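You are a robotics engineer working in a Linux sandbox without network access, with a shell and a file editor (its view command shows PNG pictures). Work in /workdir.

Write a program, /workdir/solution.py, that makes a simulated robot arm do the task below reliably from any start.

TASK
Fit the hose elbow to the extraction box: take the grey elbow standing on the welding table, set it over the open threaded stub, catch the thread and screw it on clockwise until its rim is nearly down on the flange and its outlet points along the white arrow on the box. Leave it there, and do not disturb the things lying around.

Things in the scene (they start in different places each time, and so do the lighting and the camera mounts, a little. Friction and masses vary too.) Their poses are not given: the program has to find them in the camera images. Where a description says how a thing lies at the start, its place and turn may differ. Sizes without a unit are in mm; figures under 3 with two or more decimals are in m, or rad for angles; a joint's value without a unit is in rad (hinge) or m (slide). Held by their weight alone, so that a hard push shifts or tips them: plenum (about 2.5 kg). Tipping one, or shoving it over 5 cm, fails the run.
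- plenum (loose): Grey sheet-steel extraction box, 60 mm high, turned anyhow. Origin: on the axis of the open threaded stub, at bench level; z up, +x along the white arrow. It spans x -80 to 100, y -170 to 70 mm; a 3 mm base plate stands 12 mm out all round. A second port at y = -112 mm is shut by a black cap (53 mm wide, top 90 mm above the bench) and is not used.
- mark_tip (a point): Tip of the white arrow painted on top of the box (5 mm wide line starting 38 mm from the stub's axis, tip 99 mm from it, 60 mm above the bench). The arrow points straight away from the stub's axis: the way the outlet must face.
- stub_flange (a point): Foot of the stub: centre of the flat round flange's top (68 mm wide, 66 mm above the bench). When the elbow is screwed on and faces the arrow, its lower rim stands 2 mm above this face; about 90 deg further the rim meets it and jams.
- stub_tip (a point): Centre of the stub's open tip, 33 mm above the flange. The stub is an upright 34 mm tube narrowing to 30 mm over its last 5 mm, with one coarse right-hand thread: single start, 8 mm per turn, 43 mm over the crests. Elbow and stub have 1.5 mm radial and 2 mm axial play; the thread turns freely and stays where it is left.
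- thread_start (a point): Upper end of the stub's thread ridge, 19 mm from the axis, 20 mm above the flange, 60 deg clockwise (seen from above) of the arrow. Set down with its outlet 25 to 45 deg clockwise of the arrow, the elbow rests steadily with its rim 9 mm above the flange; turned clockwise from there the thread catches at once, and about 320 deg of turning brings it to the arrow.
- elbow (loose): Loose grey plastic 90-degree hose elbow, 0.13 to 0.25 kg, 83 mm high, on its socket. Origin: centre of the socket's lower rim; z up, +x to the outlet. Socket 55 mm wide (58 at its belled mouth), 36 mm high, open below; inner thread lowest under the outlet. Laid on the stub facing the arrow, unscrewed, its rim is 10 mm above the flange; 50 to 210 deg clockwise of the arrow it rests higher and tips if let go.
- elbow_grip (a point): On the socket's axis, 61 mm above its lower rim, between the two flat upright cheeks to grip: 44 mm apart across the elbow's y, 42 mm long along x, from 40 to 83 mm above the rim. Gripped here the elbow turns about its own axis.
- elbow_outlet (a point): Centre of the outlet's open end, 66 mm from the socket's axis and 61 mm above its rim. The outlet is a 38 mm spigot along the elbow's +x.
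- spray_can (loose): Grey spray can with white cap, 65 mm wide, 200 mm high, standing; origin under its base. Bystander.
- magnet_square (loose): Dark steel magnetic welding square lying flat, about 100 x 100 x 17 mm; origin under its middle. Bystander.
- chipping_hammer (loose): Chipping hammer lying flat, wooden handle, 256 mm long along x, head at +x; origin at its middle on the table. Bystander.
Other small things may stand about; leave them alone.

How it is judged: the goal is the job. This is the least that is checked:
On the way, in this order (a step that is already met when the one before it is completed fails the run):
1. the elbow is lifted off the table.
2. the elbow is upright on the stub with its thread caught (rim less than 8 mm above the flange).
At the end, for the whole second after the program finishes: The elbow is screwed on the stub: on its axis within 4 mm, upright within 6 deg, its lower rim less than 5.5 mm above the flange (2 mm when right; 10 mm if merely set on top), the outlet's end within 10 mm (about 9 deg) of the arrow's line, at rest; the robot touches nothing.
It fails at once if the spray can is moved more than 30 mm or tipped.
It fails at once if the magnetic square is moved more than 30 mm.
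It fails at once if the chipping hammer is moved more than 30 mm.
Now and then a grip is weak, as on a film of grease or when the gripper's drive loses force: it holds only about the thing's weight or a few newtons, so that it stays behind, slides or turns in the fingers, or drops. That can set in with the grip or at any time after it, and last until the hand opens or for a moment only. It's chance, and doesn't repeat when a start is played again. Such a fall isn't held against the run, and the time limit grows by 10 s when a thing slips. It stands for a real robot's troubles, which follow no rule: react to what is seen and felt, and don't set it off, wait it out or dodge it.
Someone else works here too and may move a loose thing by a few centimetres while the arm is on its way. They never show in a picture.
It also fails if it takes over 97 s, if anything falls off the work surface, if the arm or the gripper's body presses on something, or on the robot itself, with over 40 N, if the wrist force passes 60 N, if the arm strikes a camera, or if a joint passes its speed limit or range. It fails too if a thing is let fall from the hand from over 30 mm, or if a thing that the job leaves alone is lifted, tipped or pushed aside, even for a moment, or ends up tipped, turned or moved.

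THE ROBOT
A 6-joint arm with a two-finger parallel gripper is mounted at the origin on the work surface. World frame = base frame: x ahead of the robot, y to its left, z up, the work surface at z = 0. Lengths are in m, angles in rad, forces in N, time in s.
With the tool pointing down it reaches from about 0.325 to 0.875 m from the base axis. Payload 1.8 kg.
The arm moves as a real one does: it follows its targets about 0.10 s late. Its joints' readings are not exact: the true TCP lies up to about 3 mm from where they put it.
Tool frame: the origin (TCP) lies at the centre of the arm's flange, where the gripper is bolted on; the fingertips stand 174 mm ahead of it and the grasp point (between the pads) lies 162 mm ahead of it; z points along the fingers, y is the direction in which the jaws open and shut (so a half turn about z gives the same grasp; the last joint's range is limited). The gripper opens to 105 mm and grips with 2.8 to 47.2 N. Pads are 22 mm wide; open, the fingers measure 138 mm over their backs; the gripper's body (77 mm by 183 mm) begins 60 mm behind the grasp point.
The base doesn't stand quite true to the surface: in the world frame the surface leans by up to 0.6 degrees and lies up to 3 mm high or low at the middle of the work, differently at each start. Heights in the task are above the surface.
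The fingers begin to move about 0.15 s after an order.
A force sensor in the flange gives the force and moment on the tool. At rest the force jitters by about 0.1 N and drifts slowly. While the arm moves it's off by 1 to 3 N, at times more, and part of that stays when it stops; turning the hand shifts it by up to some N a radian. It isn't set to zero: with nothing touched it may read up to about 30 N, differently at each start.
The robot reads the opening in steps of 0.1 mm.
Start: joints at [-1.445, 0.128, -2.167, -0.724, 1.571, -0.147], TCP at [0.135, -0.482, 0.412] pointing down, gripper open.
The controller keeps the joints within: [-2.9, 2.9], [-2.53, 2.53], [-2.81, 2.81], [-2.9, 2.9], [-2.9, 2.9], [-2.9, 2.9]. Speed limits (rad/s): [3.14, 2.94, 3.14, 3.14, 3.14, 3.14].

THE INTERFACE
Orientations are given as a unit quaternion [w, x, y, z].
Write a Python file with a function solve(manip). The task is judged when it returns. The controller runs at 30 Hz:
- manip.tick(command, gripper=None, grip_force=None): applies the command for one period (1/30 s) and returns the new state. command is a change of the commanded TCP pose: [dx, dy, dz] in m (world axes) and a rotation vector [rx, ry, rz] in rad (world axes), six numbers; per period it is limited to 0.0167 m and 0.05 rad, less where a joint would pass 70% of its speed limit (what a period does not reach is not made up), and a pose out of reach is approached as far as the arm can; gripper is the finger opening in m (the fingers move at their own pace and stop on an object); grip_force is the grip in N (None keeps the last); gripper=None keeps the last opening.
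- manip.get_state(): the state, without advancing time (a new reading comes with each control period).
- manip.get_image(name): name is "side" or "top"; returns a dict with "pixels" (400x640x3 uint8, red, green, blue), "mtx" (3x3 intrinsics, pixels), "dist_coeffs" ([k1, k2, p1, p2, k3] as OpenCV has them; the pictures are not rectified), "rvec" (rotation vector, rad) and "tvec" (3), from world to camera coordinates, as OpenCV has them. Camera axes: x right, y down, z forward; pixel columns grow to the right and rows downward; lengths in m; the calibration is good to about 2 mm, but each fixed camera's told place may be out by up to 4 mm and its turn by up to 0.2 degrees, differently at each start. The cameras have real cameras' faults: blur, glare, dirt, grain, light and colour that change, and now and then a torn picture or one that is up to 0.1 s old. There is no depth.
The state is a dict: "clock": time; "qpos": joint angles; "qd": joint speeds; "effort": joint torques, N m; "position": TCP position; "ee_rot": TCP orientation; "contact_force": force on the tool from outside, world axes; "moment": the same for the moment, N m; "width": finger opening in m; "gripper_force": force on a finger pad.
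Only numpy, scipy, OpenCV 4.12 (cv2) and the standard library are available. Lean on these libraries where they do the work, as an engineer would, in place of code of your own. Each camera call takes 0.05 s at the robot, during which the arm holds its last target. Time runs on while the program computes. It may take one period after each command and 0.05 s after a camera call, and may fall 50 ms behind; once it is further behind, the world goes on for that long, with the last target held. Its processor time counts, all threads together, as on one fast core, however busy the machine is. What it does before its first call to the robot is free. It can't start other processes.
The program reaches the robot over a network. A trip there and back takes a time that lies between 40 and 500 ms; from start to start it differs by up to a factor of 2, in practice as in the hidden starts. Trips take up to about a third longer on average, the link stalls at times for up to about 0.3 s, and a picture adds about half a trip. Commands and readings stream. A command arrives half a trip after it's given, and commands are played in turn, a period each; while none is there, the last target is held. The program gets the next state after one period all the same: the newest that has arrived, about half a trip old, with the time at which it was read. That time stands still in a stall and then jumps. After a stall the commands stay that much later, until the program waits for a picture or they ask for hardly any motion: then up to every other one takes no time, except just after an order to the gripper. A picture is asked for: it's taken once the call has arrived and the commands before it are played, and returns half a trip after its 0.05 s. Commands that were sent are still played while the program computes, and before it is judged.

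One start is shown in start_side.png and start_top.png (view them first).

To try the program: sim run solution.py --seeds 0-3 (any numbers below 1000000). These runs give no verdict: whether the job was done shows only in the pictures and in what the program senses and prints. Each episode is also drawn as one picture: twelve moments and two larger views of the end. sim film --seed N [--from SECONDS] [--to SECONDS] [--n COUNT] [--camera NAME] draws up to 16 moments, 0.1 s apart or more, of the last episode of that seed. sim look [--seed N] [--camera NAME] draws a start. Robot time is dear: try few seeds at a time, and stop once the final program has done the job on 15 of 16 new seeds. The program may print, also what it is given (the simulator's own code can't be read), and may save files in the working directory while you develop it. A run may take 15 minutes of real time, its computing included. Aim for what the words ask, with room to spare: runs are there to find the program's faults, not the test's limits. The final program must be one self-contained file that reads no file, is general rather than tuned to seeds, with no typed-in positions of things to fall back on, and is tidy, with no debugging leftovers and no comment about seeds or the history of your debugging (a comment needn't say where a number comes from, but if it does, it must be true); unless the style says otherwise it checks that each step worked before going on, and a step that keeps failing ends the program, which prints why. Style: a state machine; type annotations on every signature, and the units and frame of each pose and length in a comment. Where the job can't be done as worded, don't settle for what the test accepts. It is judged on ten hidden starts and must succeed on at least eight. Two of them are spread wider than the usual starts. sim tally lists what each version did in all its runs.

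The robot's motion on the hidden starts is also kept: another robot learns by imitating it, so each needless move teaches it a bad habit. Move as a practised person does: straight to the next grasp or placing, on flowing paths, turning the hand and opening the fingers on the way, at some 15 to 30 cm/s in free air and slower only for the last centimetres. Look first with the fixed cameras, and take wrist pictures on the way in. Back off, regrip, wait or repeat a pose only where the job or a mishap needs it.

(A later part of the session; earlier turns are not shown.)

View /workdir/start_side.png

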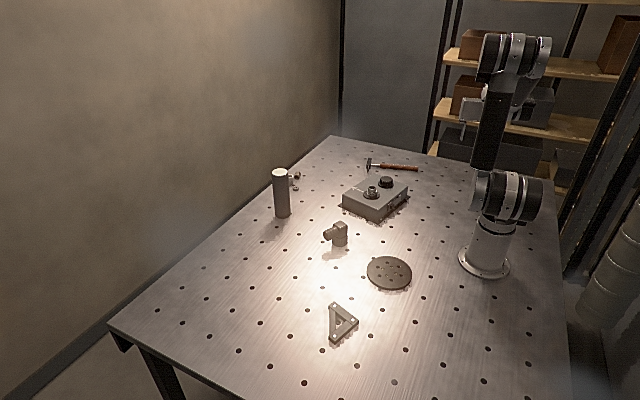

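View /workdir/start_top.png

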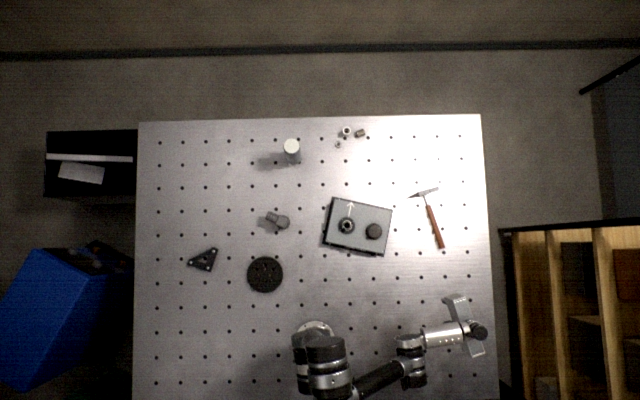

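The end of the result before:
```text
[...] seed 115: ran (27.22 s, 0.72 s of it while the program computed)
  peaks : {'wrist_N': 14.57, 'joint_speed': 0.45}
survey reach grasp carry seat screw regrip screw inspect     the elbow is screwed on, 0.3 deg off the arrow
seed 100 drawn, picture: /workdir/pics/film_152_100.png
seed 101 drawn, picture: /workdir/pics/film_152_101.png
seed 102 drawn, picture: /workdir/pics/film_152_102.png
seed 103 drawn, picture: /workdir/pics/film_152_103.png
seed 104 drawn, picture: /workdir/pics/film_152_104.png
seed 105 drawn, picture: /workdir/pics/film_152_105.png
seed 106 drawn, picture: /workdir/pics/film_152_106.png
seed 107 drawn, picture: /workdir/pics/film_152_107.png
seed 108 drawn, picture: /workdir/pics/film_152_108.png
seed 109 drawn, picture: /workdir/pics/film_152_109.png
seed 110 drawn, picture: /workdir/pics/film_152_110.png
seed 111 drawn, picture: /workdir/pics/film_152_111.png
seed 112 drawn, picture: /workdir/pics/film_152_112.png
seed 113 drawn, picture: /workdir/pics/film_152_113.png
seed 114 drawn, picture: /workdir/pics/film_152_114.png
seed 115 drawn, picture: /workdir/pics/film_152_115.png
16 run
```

```bash
cd /workdir; ls pics | grep 152; cat solution.py
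```

View /workdir/pics/film_152_106.png

```text
film_152_100.png
film_152_101.png
film_152_102.png
film_152_103.png
film_152_104.png
film_152_105.png
film_152_106.png
film_152_107.png
film_152_108.png
film_152_109.png
film_152_110.png
film_152_111.png
film_152_112.png
film_152_113.png
film_152_114.png
film_152_115.png
"""Screw the hose elbow onto the extraction box's stub, outlet along the arrow.

Units are m, rad, N and s unless a comment says otherwise. Frames:
  world  the robot's base frame, used only for what the robot and the cameras report;
  bench  the world frame levelled to the table top (z = 0 on it), used for everything else;
  model  a thing's own frame, as the task defines it.
A pose is a 4x4 matrix from a model frame to the bench frame. A hand pose is [x, y, z, yaw]: the
grasp point (m, bench) of the downward-pointing tool and its x axis's heading (rad, not wrapped).
A screw angle is how far (rad) the outlet has turned clockwise from the arrow: 2 pi when done.
"""
from __future__ import annotations

import itertools
from collections import Counter, deque
from dataclasses import dataclass, field
from enum import Enum, auto
from typing import Any, Callable, Sequence

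import cv2
import numpy as np
from scipy.ndimage import maximum_filter
from scipy.spatial.transform import Rotation

Array = np.ndarray

# Robot
PERIOD = 1 / 30  # s
TOOL_LENGTH = 0.162  # m, TCP to grasp point along tool z
ARM_OFFSET = 0.0733  # m, sideways from the base axis to the arm's plane
BASE_JOINT_ERROR = -0.0055  # rad, true minus read; measured on pictures of the gripper
WRIST_LIMIT = 2.86  # rad, a little inside the last joint's range
NEAREST_REACH = 0.34  # m from the base axis
SPEED = 0.28  # m/s in free air
CLIMB_SPEED = 0.20  # m/s up or down; keeps the arm's joints under the controller's cap
TURN_SPEED = 1.4  # rad/s in free air
LEAN_SPEED = 0.3  # rad/s
SCREW_SPEED = 1.2  # rad/s
OPENING = 0.080  # m between the pads when going round the elbow
PAD_WIDTH = 0.022  # m
GRIP_FORCE = 45.0  # N
TOUCH_FORCE = 7.0  # N upward on the tool that count as resting on something

# Parts
CHEEK_WIDTH = 0.044  # m
SOCKET_WIDTH = 0.055  # m
GRIP_HEIGHT = 0.061  # m, grasp point above the elbow's rim
CLEAR_HEIGHT = 0.112  # m, grasp point above the rim with the fingertips clear of the elbow
TIPPED_ANGLE = np.radians(48.6)  # rad, lean of an elbow that has toppled onto its outlet
FLANGE_HEIGHT = 0.066  # m above the bench
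STUB_LENGTH = 0.033  # m above the flange
PITCH = 0.008  # m per turn
START_ANGLE = np.radians(35)  # screw angle at which the elbow is set down
LATEST_START = np.radians(42)  # screw angle; not far beyond it the elbow lands on the thread's start
ANGLE_SLACK = np.radians(2)  # rad short of the arrow that are not worth a regrip
THREAD_ANGLES = np.radians(np.arange(-150, 540, 4))  # screw angles at which it can sit on the stub

# Table
HOLE_PITCH = 0.100  # m, square grid of holes with the robot's base in the middle of a cell
WORK_LOW, WORK_HIGH = np.array([0.20, -0.60]), np.array([0.88, 0.60])  # m, bench: area searched

MIN_BOX_SCORE, MIN_ELBOW_SCORE = 0.35, 0.20  # edge scores below which a thing counts as not seen

UP = np.array([0.0, 0.0, 1.0, 0.0])  # hand-pose directions
TURN = np.array([0.0, 0.0, 0.0, 1.0])
SLIDE_X, SLIDE_Y, SLIDE_Z, _, TIP_Y, SPIN = np.eye(6)  # directions of a change of pose, bench axes


class JobFailed(Exception):
    """The job cannot go on; the message says why."""


# ------------------------------------------------------------------------------------ geometry

def pose_at(xyz: Sequence[float], yaw: float = 0.0) -> Array:
    """Upright pose at xyz (m, bench), turned by yaw (rad)."""
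    pose = np.eye(4)
    c, s = np.cos(yaw), np.sin(yaw)
    pose[:2, :2] = [[c, -s], [s, c]]
    pose[:3, 3] = xyz
    return pose


def yaw_of(pose: Array) -> float:
    """Heading (rad, bench) of a pose's x axis."""
    return float(np.arctan2(pose[1, 0], pose[0, 0]))


def wrap(angle: float) -> float:
    """The same angle (rad) within -pi..pi."""
    return float((angle + np.pi) % (2 * np.pi) - np.pi)


def transform(pose: Array, points: Array) -> Array:
    """Points (m) given in a pose's own frame, in its parent frame."""
    return points @ pose[:3, :3].T + pose[:3, 3]


def nudged(pose: Array, step: Array) -> Array:
    """The pose shifted by step[:3] (m) and turned about its origin by step[3:] (rad), bench axes."""
    moved = pose.copy()
    moved[:3, 3] += step[:3]
    moved[:3, :3] = cv2.Rodrigues(step[3:])[0] @ pose[:3, :3]
    return moved


def distance(a: Array, b: Array) -> float:
    """Horizontal distance (m) between two poses."""
    return float(np.linalg.norm(a[:2, 3] - b[:2, 3]))


def rim_gap(angle: float) -> float:
    """Height (m) of the rim above the flange while the elbow rests on the thread at a screw angle."""
    return max(0.002 + PITCH * (1 - angle / (2 * np.pi)), 0.0)


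def wrist_angle(xy: Array, yaw: float) -> float:
    """Last joint's angle (rad) with the hand over xy (m, bench) at yaw (rad); clockwise raises it."""
    return float(np.arctan2(xy[1], xy[0]) - np.arcsin(ARM_OFFSET / np.hypot(xy[0], xy[1])) - yaw)


# -------------------------------------------------------------------------------- shape models

EDGE_STEP = 0.004  # m between samples along an edge
VIEW_STEP = np.radians(6)  # between the viewing directions for which edges are stored


def line_samples(a: Array, b: Array) -> Array:
    """Rows of (point, unit tangent) along the line from a to b (m, model frame)."""
    length = np.linalg.norm(b - a)
    count = max(2, round(length / EDGE_STEP))
    along = (np.arange(count)[:, None] + 0.5) / count
    return np.hstack([a + along * (b - a), np.tile((b - a) / length, (count, 1))])


def ring_samples(centre: Array, axis: int, radius: float) -> Array:
    """Rows of (point, unit tangent) round a circle (m, model frame) about axis 0, 1 or 2."""
    angle = np.linspace(0, 2 * np.pi, round(2 * np.pi * radius / EDGE_STEP), endpoint=False)[:, None]
    u, v = np.eye(3)[(axis + 1) % 3], np.eye(3)[(axis + 2) % 3]
    return np.hstack([centre + radius * (np.cos(angle) * u + np.sin(angle) * v),
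                      np.cos(angle) * v - np.sin(angle) * u])


class Solid:
    """A block between two corners (m, model frame), or the cylinder along `axis` that fills it."""

    def __init__(self, low: Sequence[float], high: Sequence[float], axis: int | None = None) -> None:
        self.centre, self.half = (np.array(high) + low) / 2, (np.array(high) - low) / 2
        self.axis = axis
        self.across = [i for i in range(3) if i != axis]

    def edges(self, eye: Array) -> Array:
        """Samples of the creases, and of the outline as seen from the unit direction `eye`."""
        if self.axis is None:
            corners = self.centre + self.half * list(itertools.product((-1, 1), repeat=3))
            return np.vstack([line_samples(a, b) for a, b in itertools.combinations(corners, 2)
                              if np.count_nonzero(a != b) == 1 and np.linalg.norm(b - a) > EDGE_STEP])
        along, radius = np.eye(3)[self.axis], self.half[self.across[0]]
        a, b = self.centre - along * self.half, self.centre + along * self.half
        rows = [ring_samples(a, self.axis, radius), ring_samples(b, self.axis, radius)]
        side = np.cross(along, eye)
        if np.linalg.norm(side) > 0.35:
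            side *= radius / np.linalg.norm(side)
            rows += [line_samples(a + side, b + side), line_samples(a - side, b - side)]
        return np.vstack(rows)

    def hides(self, points: Array, eye: Array) -> Array:
        """Which points (m, model frame) lie behind this solid, seen from the unit direction `eye`."""
        half, offset = self.half - 0.0004, points - self.centre
        ray = np.where(np.abs(eye) < 1e-6, 1e-6, eye)
        t0, t1 = (-half - offset) / ray, (half - offset) / ray
        enter, leave = np.maximum(np.minimum(t0, t1).max(axis=1), 0), np.maximum(t0, t1).min(axis=1)
        if self.axis is None:
            return enter < leave
        p, d = offset[:, self.across], ray[self.across]
        nearest = np.clip(-(p @ d) / (d @ d), enter, np.maximum(enter, leave))
        return (enter < leave) & (np.linalg.norm(p + nearest[:, None] * d, axis=1) < half[self.across[0]])

    def clearance(self, points: Array) -> Array:
        """Lower bound on each point's distance (m) from this solid; negative inside. Model frame."""
        offset = points - self.centre
        gap = (np.abs(offset) - self.half).max(axis=-1)
        if self.axis is None:
            return gap
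        return np.maximum(gap, np.linalg.norm(offset[..., self.across], axis=-1) - self.half[self.across[0]])


def post(x: float, y: float, radius: float, bottom: float, top: float) -> Solid:
    """An upright cylinder (m, model frame)."""
    return Solid((x - radius, y - radius, bottom), (x + radius, y + radius, top), axis=2)


@dataclass
class Model:
    """A thing as solids, plus edge samples of the marks on them (m, model frame).

    For a thing that does not stand upright, `rest` takes these to the upright frame its poses refer to.
    """
    solids: list[Solid]
    marks: list[Array] = field(default_factory=list)
    rest: Array = field(default_factory=lambda: np.eye(4))
    stored: dict[tuple[int, int], Array] = field(default_factory=dict)

    def edges(self, eye: Array) -> Array:
        """Rows of (point in m, tangent) of the edges seen from the direction `eye`, model frame."""
        key = (round(np.arctan2(eye[1], eye[0]) / VIEW_STEP) % 60,
               round(np.arctan2(eye[2], np.hypot(eye[0], eye[1])) / VIEW_STEP))
        if key not in self.stored:
            eye = self.direction(*key) @ self.rest[:3, :3]
            rows = np.vstack([solid.edges(eye) for solid in self.solids] + self.marks)
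            hidden = np.any([solid.hides(rows[:, :3], eye) for solid in self.solids], axis=0)
            points, tangents = np.hsplit(rows[~hidden], 2)
            self.stored[key] = np.hstack([transform(self.rest, points), tangents @ self.rest[:3, :3].T])
        return self.stored[key]

    @staticmethod
    def direction(azimuth: int, elevation: int) -> Array:
        """Unit vector (model frame) for angles counted in view steps."""
        az, el = azimuth * VIEW_STEP, elevation * VIEW_STEP
        return np.array([np.cos(el) * np.cos(az), np.cos(el) * np.sin(az), np.sin(el)])

    def prepare(self) -> None:
        """Store the edges for all views from above."""
        for key in itertools.product(range(60), range(16)):
            self.edges(self.direction(*key))

    def clearance(self, pose: Array, points: Array) -> Array:
        """Distance (m) of points (m, bench) from the thing at a pose; negative inside."""
        local = transform(np.linalg.inv(pose @ self.rest), points)
        return np.min([solid.clearance(local) for solid in self.solids], axis=0)


# The elbow's head has rounded edges, so it is modelled 2 mm inside its faces.
ELBOW = Model([post(0, 0, 0.029, 0, 0.037),
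               Solid((-0.019, -0.020, 0.037), (0.019, 0.020, 0.081)),
               Solid((0.019, -0.0185, 0.0425), (0.066, 0.0185, 0.0795), axis=0)],
              [ring_samples(np.array([0.066, 0, 0.061]), 0, 0.0145)])
TIPPED_ELBOW = Model(ELBOW.solids, ELBOW.marks,  # its grasp point is as high as the upright one's
                     nudged(pose_at((0, 0, GRIP_HEIGHT)), TIPPED_ANGLE * TIP_Y) @ pose_at((0, 0, -GRIP_HEIGHT)))
BOX = Model([Solid((-0.092, -0.182, 0), (0.112, 0.082, 0.003)),
             Solid((-0.080, -0.170, 0.003), (0.100, 0.070, 0.059)),
             post(0, 0, 0.034, 0.060, 0.066), post(0, 0, 0.018, 0.066, 0.099),
             post(0, -0.112, 0.0265, 0.060, 0.090)],
            [line_samples(np.array([0.038, y, 0.060]), np.array([0.090, y, 0.060])) for y in (-0.004, 0.004)])
CAN = Model([post(0, 0, 0.0325, 0, 0.200)])

# Points on the gripper's outside and on a held elbow (m, from the grasp point, hand axes, z up).
HAND_POINTS = np.array([*itertools.product((-0.023, 0.023), np.linspace(-0.092, 0.092, 9), (0.078, 0.11)),
                        *itertools.product((-0.055, 0.055), (-0.015, 0.015), (0.06,)),
                        *itertools.product((-0.011, 0.011), (-0.057, 0.057), (-0.012, 0.02, 0.06))])
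LOAD_POINTS = np.array([*itertools.product((-0.029, 0.0, 0.029), (-0.029, 0.0, 0.029), (-GRIP_HEIGHT,)),
                        *itertools.product((-0.066, 0.066), (-0.019, 0.019), (-0.019,))])


# -------------------------------------------------------------------------------------- vision

def extrinsic_of(rvec: Array, tvec: Array) -> Array:
    """The 4x4 transform for OpenCV's rotation vector (rad) and translation (m)."""
    return nudged(np.eye(4), np.concatenate([np.ravel(tvec), np.ravel(rvec)]))


def log_grey(pixels: Array) -> Array:
    """Brightness on a log scale, so that edges in light and in shade count alike."""
    return np.log(cv2.cvtColor(pixels.astype(np.float32), cv2.COLOR_RGB2GRAY) + 40)


def register(image: dict[str, Any]) -> Array | None:
    """Bench-to-camera transform (m) fitted to the table's holes, or None if too few of them show."""
    grey = log_grey(image["pixels"])
    spot = cv2.GaussianBlur(grey, (0, 0), 3.0) - cv2.GaussianBlur(grey, (0, 0), 1.3)
    peaks = (spot == cv2.dilate(spot, np.ones((7, 7)))) & (spot > 0.025)
    v, u = np.argwhere(peaks[1:-1, 1:-1]).T + 1
    if len(u) == 0:
        return None
    found = np.column_stack([  # pixels, from a parabola through each peak
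        at + (after - before) / (2 * (2 * spot[v, u] - after - before) + 1e-9)
        for at, before, after in ((u, spot[v, u - 1], spot[v, u + 1]), (v, spot[v - 1, u], spot[v + 1, u]))])
    matrix, distortion = image["mtx"], image["dist_coeffs"]
    rvec, tvec = np.array(image["rvec"], float), np.array(image["tvec"], float)
    to_world = np.linalg.inv(extrinsic_of(rvec, tvec))
    rays = cv2.convertPointsToHomogeneous(cv2.undistortPoints(found[:, None], matrix, distortion))[:, 0]
    rays = rays @ to_world[:3, :3].T
    on_table = to_world[:3, 3] - rays * to_world[2, 3] / rays[:, 2:]  # m, world
    holes = (np.floor(on_table / HOLE_PITCH) + 0.5) * HOLE_PITCH * [1, 1, 0]  # m, bench
    near = ((np.linalg.norm(holes - on_table, axis=1) < 0.025)
            & (holes[:, 0] > 0) & (holes[:, 0] < 0.9) & (np.abs(holes[:, 1]) < 0.7))
    holes, found = holes[near], found[near]
    good = np.ones(len(holes), bool)
    for tolerance in (3.0, 1.5, 0.8, 0.6, 0.6):  # pixels
        if good.sum() < 25:
            return None
        _, rvec, tvec = cv2.solvePnP(holes[good], found[good], matrix, distortion, rvec, tvec, True)
        seen = cv2.projectPoints(holes, rvec, tvec, matrix, distortion)[0][:, 0]
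        good = np.linalg.norm(seen - found, axis=1) < tolerance
    return extrinsic_of(rvec, tvec)


def clear_picture(manip: Any, name: str) -> dict[str, Any]:
    """A picture in which the table's holes show, or else the last of three."""
    for _ in range(3):
        image = manip.get_image(name)
        if register(image) is not None:
< truncated lines 318-778 >
...ay and survey anew."""
        self.setback(why)
        self.withdraw()
        return State.SURVEY

    def set_down_wrist(self, grip_yaw: float) -> float:
        """Wrist angle (rad) for setting the elbow down; beyond the limit if another start angle must do."""
        wrist = wrist_angle(self.box.pose[:2, 3], yaw_of(self.box.pose) - START_ANGLE + grip_yaw)
        lowest = -WRIST_LIMIT - (LATEST_START - START_ANGLE)
        return (wrist - lowest) % (2 * np.pi) + lowest

    def grasp_pose(self, slack: float) -> Array:
        """Hand pose on the elbow's cheeks, the way round that needs the fewest regrips and least turning.

        The jaws may be askew by `slack` (rad) if the wrist cannot reach further. Sets the hand's lean too.
        """
        tipped = self.elbow.model is TIPPED_ELBOW
        limit = WRIST_LIMIT - 0.3 if tipped else WRIST_LIMIT + slack  # rad; leaning also turns the wrist
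        xy, now = self.elbow.pose[:2, 3], wrist_angle(self.hand.target, self.hand.target[3])
        options = []
        for grip_yaw in (0.0, np.pi):
            pick = wrap(wrist_angle(xy, yaw_of(self.elbow.pose) + grip_yaw))
            put = self.set_down_wrist(grip_yaw)
            regrips = np.ceil((put + 2 * np.pi - START_ANGLE - WRIST_LIMIT - ANGLE_SLACK) / np.pi)
            cost = 100 * (abs(pick) > limit) + 10 * regrips + abs(pick - now) + abs(put - pick)
            options.append((cost, np.clip(pick, -WRIST_LIMIT, WRIST_LIMIT), grip_yaw))
        _, pick, self.grip_yaw = min(options)
        self.hand.wanted_lean = tipped * TIPPED_ANGLE * np.cos(self.grip_yaw)
        return np.array([*xy, self.elbow.pose[2, 3] + GRIP_HEIGHT, wrist_angle(xy, 0.0) - pick])

    def over_stub(self, gap: float) -> Array:
        """Hand pose with the held rim a gap (m) above the flange; sets the screw angle that it gives."""
        wrist = self.set_down_wrist(self.grip_yaw)
        reachable = float(np.clip(wrist, -WRIST_LIMIT, WRIST_LIMIT))
        self.angle = START_ANGLE + reachable - wrist
        xy = self.box.pose[:2, 3]
        return np.array([*xy, FLANGE_HEIGHT + gap + self.grip_height, wrist_angle(xy, 0.0) - reachable])

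    def on_thread(self, angle: float) -> Array:
        """The elbow's pose (bench) on the stub at a screw angle."""
        return self.box.pose @ pose_at((0, 0, FLANGE_HEIGHT + rim_gap(angle)), -angle)

    def seen_on_thread(self, views: Sequence[View], angles: Sequence[float]) -> tuple[float, float]:
        """The elbow's best score on the stub among some screw angles, and the angle that has it."""
        play = 0.0007 * np.array([SLIDE_X, SLIDE_Y])  # m
        return max((refine(ELBOW, self.on_thread(angle), views, play, 1).score, angle) for angle in angles)

    def has_swung(self, view: View) -> bool:
        """Whether the held elbow clearly looks swung outlet down between the pads rather than upright."""
        grasp = pose_at(self.hand.target[:3], self.hand.target[3] - self.grip_yaw)
        play = 0.001 * np.array([SLIDE_X, SLIDE_Z])  # m

        def best_score(swings: Array) -> float:
            """Among swings (rad) and slides (m) between the pads."""
            poses = [grasp @ nudged(np.eye(4), swing * TIP_Y) @ pose_at((0, 0, -self.grip_height - slide))
                     for swing in swings for slide in (0, 0.006, 0.012, 0.018)]
            return max(refine(ELBOW, pose, [view], play, 1).score for pose in poses)

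        margin = 1.2 if self.hand.slipped else 1.4
        return best_score(np.radians([21, 28, 35, 42, 49])) > margin * best_score(np.radians([0, 7]))

    def sits_on_stub(self) -> bool:
        """Whether the latest pictures match an elbow on the stub clearly better than the first did."""
        score, angle = self.seen_on_thread(self.views, THREAD_ANGLES)
        bare, _ = self.seen_on_thread(self.first_views, [angle])
        return score > max(0.35, 0.6 * self.first_scores[0], 1.35 * bare)

    # ---- states

    def survey(self) -> State:
        """Find the box, the can and the elbow in the latest pair of pictures."""
        views, side = self.views, self.views[1:]
        box = search(BOX, views, WORK_LOW, WORK_HIGH, all_round(36))
        if box.score < MIN_BOX_SCORE:
            return self.look_again("the box is not in sight")
        first = self.first_scores is None
        if first or distance(box.pose, self.box.pose) > 0.002:  # the arm hides part of it later
            self.box = Sighting(BOX, box.pose, refine(BOX, box.pose, side))

        def off_box(places: Array) -> Array:
            """Which places (m, bench) are not under the box."""
            return BOX.clearance(box.pose, places) > 0.015

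        def free(places: Array) -> Array:
            """Which places (m, bench) are in reach and not taken by the box or the can."""
            reachable = np.linalg.norm(places, axis=-1) > NEAREST_REACH - 0.02
            return reachable & off_box(places) & (CAN.clearance(self.can, places) > 0.025)

        self.can = search(CAN, views, WORK_LOW, WORK_HIGH + [0.1, 0], all_round(1), off_box).pose
        fits = [(model, search(model, views, WORK_LOW, WORK_HIGH, all_round(24), free, keep=20))
                for model in ([ELBOW] if first else [ELBOW, TIPPED_ELBOW])]
        model, elbow = max(fits, key=lambda pair: pair[1].score)
        from_side = refine(model, elbow.pose, side)
        scores = np.array([elbow.score, from_side.score])
        if elbow.score < MIN_ELBOW_SCORE or not (first or all(scores > 0.72 * self.first_scores)):
            if not first and self.sits_on_stub():
                return State.INSPECT
            return self.look_again("the elbow is not in sight in a pose that can be gripped")
        if first:
            self.first_scores = scores
        self.elbow = Sighting(model, elbow.pose, from_side)
        return State.REACH

    def reach(self) -> State:
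        """Bring the open hand over the elbow, and see that the elbow is still there."""
        self.hand.opening, elbow = OPENING, self.elbow
        hover = self.grasp_pose(0.0) + (CLEAR_HEIGHT + 0.010 - GRIP_HEIGHT) * UP  # hand pose
        self.travel(hover, rise=0.0)
        seen = elbow.seen_again(self.look("side")) or elbow.seen_again(self.look("side"))
        if seen is None:
            return self.start_over("the elbow is not where it was")
        self.hand.catch_up()
        if distance(seen.pose, elbow.side.pose) > 0.006:  # less than this is the fit's own scatter
            self.elbow = Sighting(elbow.model, seen.pose @ np.linalg.inv(elbow.side.pose) @ elbow.pose, seen)
        return State.GRASP

    def grasp(self) -> State:
        """Come down round the cheeks and grip them."""
        hand, goal = self.hand, self.grasp_pose(np.radians(4))
        if hand_clearance(goal[None], hand.outside, CAN, self.can)[0] < -0.003:
            raise JobFailed("the spray can stands in the way of the grasp")
        hand.follow(timed(drop_in(hand.target, goal), 0.16))
        if not hand.grip():
            return self.start_over("the fingers missed the cheeks")
        self.picked_at, self.grip_height = hand.target, hand.pose[2] - self.elbow.pose[2, 3]
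        return State.CARRY

    def carry(self) -> State:
        """Lift the elbow over the stub, and see that both are where they should be."""
        hand = self.hand
        hand.wanted_lean = 0.0
        if not self.travel(self.over_stub(STUB_LENGTH + 0.018), rise=0.14, loaded=True):
            return self.start_over("the elbow slipped from the fingers")
        hand.hold(0.15)
        side = self.look("side")
        hand.catch_up()
        while (seen := self.box.seen_again(side)) is None:
            self.setback("the box is not where it was")
            side = self.look("side")
        if distance(seen.pose, self.box.side.pose) > 0.006:  # one view is unsure of depth: ask the other
            pose = refine(BOX, seen.pose, [self.look("top"), side], reach=3).pose
            self.box = Sighting(BOX, pose if distance(pose, self.box.pose) > 0.007 else self.box.pose, seen)
        if self.has_swung(side):
            self.setback("the elbow has swung in the fingers")
            return State.PUT_BACK
        return State.SEAT

    def seat(self) -> State:
        """Lower the socket over the stub until the threads rest on each other."""
        hand = self.hand
        above = self.over_stub(STUB_LENGTH + 0.016)  # hand pose
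        if np.linalg.norm((above - hand.target)[:2]) > 0.002 or abs(above[3] - hand.target[3]) > 0.02:
            hand.move(above)
        flange = FLANGE_HEIGHT + self.grip_height  # m, grasp point's height with the rim on the flange
        seated = flange + rim_gap(self.angle)  # m, the same with the elbow resting on the thread
        shifts = 0
        for attempt in range(8):
            met = hand.press_down(seated, flange + STUB_LENGTH + 0.008 * hand.slipped, tare=attempt == 0)
            if not hand.holding:
                return self.start_over("the elbow slipped from the fingers")
            if not met:  # lower than the thread allows: the pads are sliding down the cheeks
                self.setback("the grip is too weak to press with")
                hand.let_go()
                return self.grip_on_stub()
            if hand.pose[2] < seated + 0.008:  # the whole inner thread is past the tip
                return State.SCREW
            if hand.hold(0.7, lambda: hand.wrench()[2] < 5.0):  # the taper has led it in
                continue
            if shifts == (1 if hand.slipped else 3):
                break
            # It stands on the stub's tip, and touches on the side to which the stub lies.
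            fx, fy, fz, mx, my, _ = hand.wrench(8)
            depth = hand.pose[2] + TOOL_LENGTH - FLANGE_HEIGHT - STUB_LENGTH  # m, TCP to the tip
            touch = np.array([-depth * fx - my, mx - depth * fy]) / fz  # m from the tool's axis, bench
            shift = 0.0035 * touch / np.linalg.norm(touch)  # m, bench
            shifts += 1
            hand.move(np.array([*(hand.target[:2] + shift), hand.pose[2] + 0.003, hand.target[3]]))
            hand.hold(0.7, lambda: hand.wrench()[2] < 3.0)
        self.setback("the socket does not go over the stub")
        return State.PUT_BACK

    def screw(self) -> State:
        """Turn along the thread, pressing lightly, to the arrow or as far as the wrist goes."""
        hand = self.hand
        wrist = wrist_angle(hand.target, hand.target[3])
        turn = np.clip(2 * np.pi - self.angle, -WRIST_LIMIT - wrist, WRIST_LIMIT - wrist)
        for step in turn * np.diff(progress(abs(turn) / SCREW_SPEED + 0.4, 0.4), prepend=0.0):
            feed = np.clip(1 + np.sign(step) * (3.0 - hand.wrench()[2]) / 5.0, 0.0, 1.6)  # share of the pitch
            hand.step(hand.target - step * TURN - feed * PITCH * step / (2 * np.pi) * UP)
            self.angle += step
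        if not hand.holding:
            return self.start_over("the elbow slipped from the fingers")
        if abs(self.angle - 2 * np.pi) < ANGLE_SLACK:
            self.withdraw()
            return State.INSPECT
        return State.REGRIP

    def regrip(self) -> State:
        """Lift the fingers over the outlet, turn the hand back half a turn, and grip again."""
        hand = self.hand
        hand.let_go()
        share = progress(np.pi / TURN_SPEED + 0.55, 0.55)
        time = PERIOD * np.arange(1, len(share) + 1)
        hop = np.sin(np.pi / 2 * np.minimum(np.minimum(time, time[-1] - time) / 0.65, 1.0)) ** 2
        change = np.pi * np.sign(2 * np.pi - self.angle) * TURN  # of the hand pose
        change[2] = self.on_thread(self.angle)[2, 3] + self.grip_height - hand.target[2]
        hand.follow(hand.target + np.outer(share, change) + np.outer(hop, (CLEAR_HEIGHT - GRIP_HEIGHT) * UP))
        return self.grip_on_stub()

    def grip_on_stub(self) -> State:
        """Grip the elbow where it sits on the stub; the way the pads lie corrects the screw angle."""
        yaw = self.hand.target[3]
        if self.hand.grip():
            self.angle += yaw - self.hand.target[3]
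            return State.SCREW
        return self.start_over("the fingers missed the cheeks")

    def inspect(self) -> State:
        """See in the latest pictures that the elbow is down on the flange and faces the arrow."""
        xy, yaw = self.box.pose[:2, 3], yaw_of(self.box.pose)  # m and rad, bench
        box = search(BOX, self.views, xy - 0.04, xy + 0.04, yaw + np.radians(np.arange(-48, 49, 8)), keep=4)
        self.box.pose = box.pose
        self.angle += wrap(yaw_of(box.pose) - yaw)  # the box may have turned under the held elbow
        felt, _ = self.seen_on_thread(self.views, self.angle + np.radians(np.arange(-4, 5, 2)))
        seen, angle = self.seen_on_thread(self.views, THREAD_ANGLES)
        if box.score < MIN_BOX_SCORE or seen < MIN_ELBOW_SCORE:
            return self.look_again("the elbow is not seen on the stub")
        if seen > 1.06 * felt:  # the wrist gives the angle more finely, unless the pictures disagree
            self.angle = angle
        if abs(self.angle - 2 * np.pi) < np.radians(4.5):
            return State.DONE
        self.setback("the elbow is not screwed to the arrow")
        return State.RETAKE

    def put_back(self) -> State:
        """Lift the elbow off the stub and set it down where it was picked up, to grip it afresh."""
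        hand = self.hand
        hand.move(hand.target + max(self.over_stub(STUB_LENGTH + 0.018)[2] - hand.target[2], 0.0) * UP)
        if self.travel(self.picked_at + 0.030 * UP, rise=0.04, loaded=True):
            hand.press_down(self.picked_at[2], self.picked_at[2] + 0.020, tare=True)
        self.withdraw()
        return State.SURVEY

    def retake(self) -> State:
        """Go back to the elbow on the stub, the way round that leaves the wrist most room."""
        hand, pose = self.hand, self.on_thread(self.angle)
        xy, to_go = pose[:2, 3], 2 * np.pi - self.angle
        wrists = [wrap(wrist_angle(xy, yaw_of(pose) + grip_yaw)) for grip_yaw in (0.0, np.pi)]
        wrist = min(wrists, key=lambda angle: 100 * (abs(angle) > WRIST_LIMIT) + abs(angle + to_go / 2))
        goal = np.array([*xy, pose[2, 3] + GRIP_HEIGHT, wrist_angle(xy, 0.0) - wrist])  # hand pose
        self.grip_height = GRIP_HEIGHT
        self.travel(goal + (CLEAR_HEIGHT - GRIP_HEIGHT) * UP, rise=0.0)
        hand.hold(0.4)
        hand.tare()
        for pose in timed(np.array([hand.target, goal]), 0.015):  # a fingertip may meet the outlet
            if hand.wrench()[2] > TOUCH_FORCE:
                return self.start_over("a finger landed on the elbow")
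            hand.step(pose)
        return self.grip_on_stub()


def solve(manip: Any) -> None:
    """Do the job, or print why it could not be done."""
    cv2.setNumThreads(1)
    for model in (ELBOW, TIPPED_ELBOW, BOX, CAN):
        model.prepare()
    try:
        Job(manip).run()
    except JobFailed as reason:
        print(f"stopped: {reason}")
```

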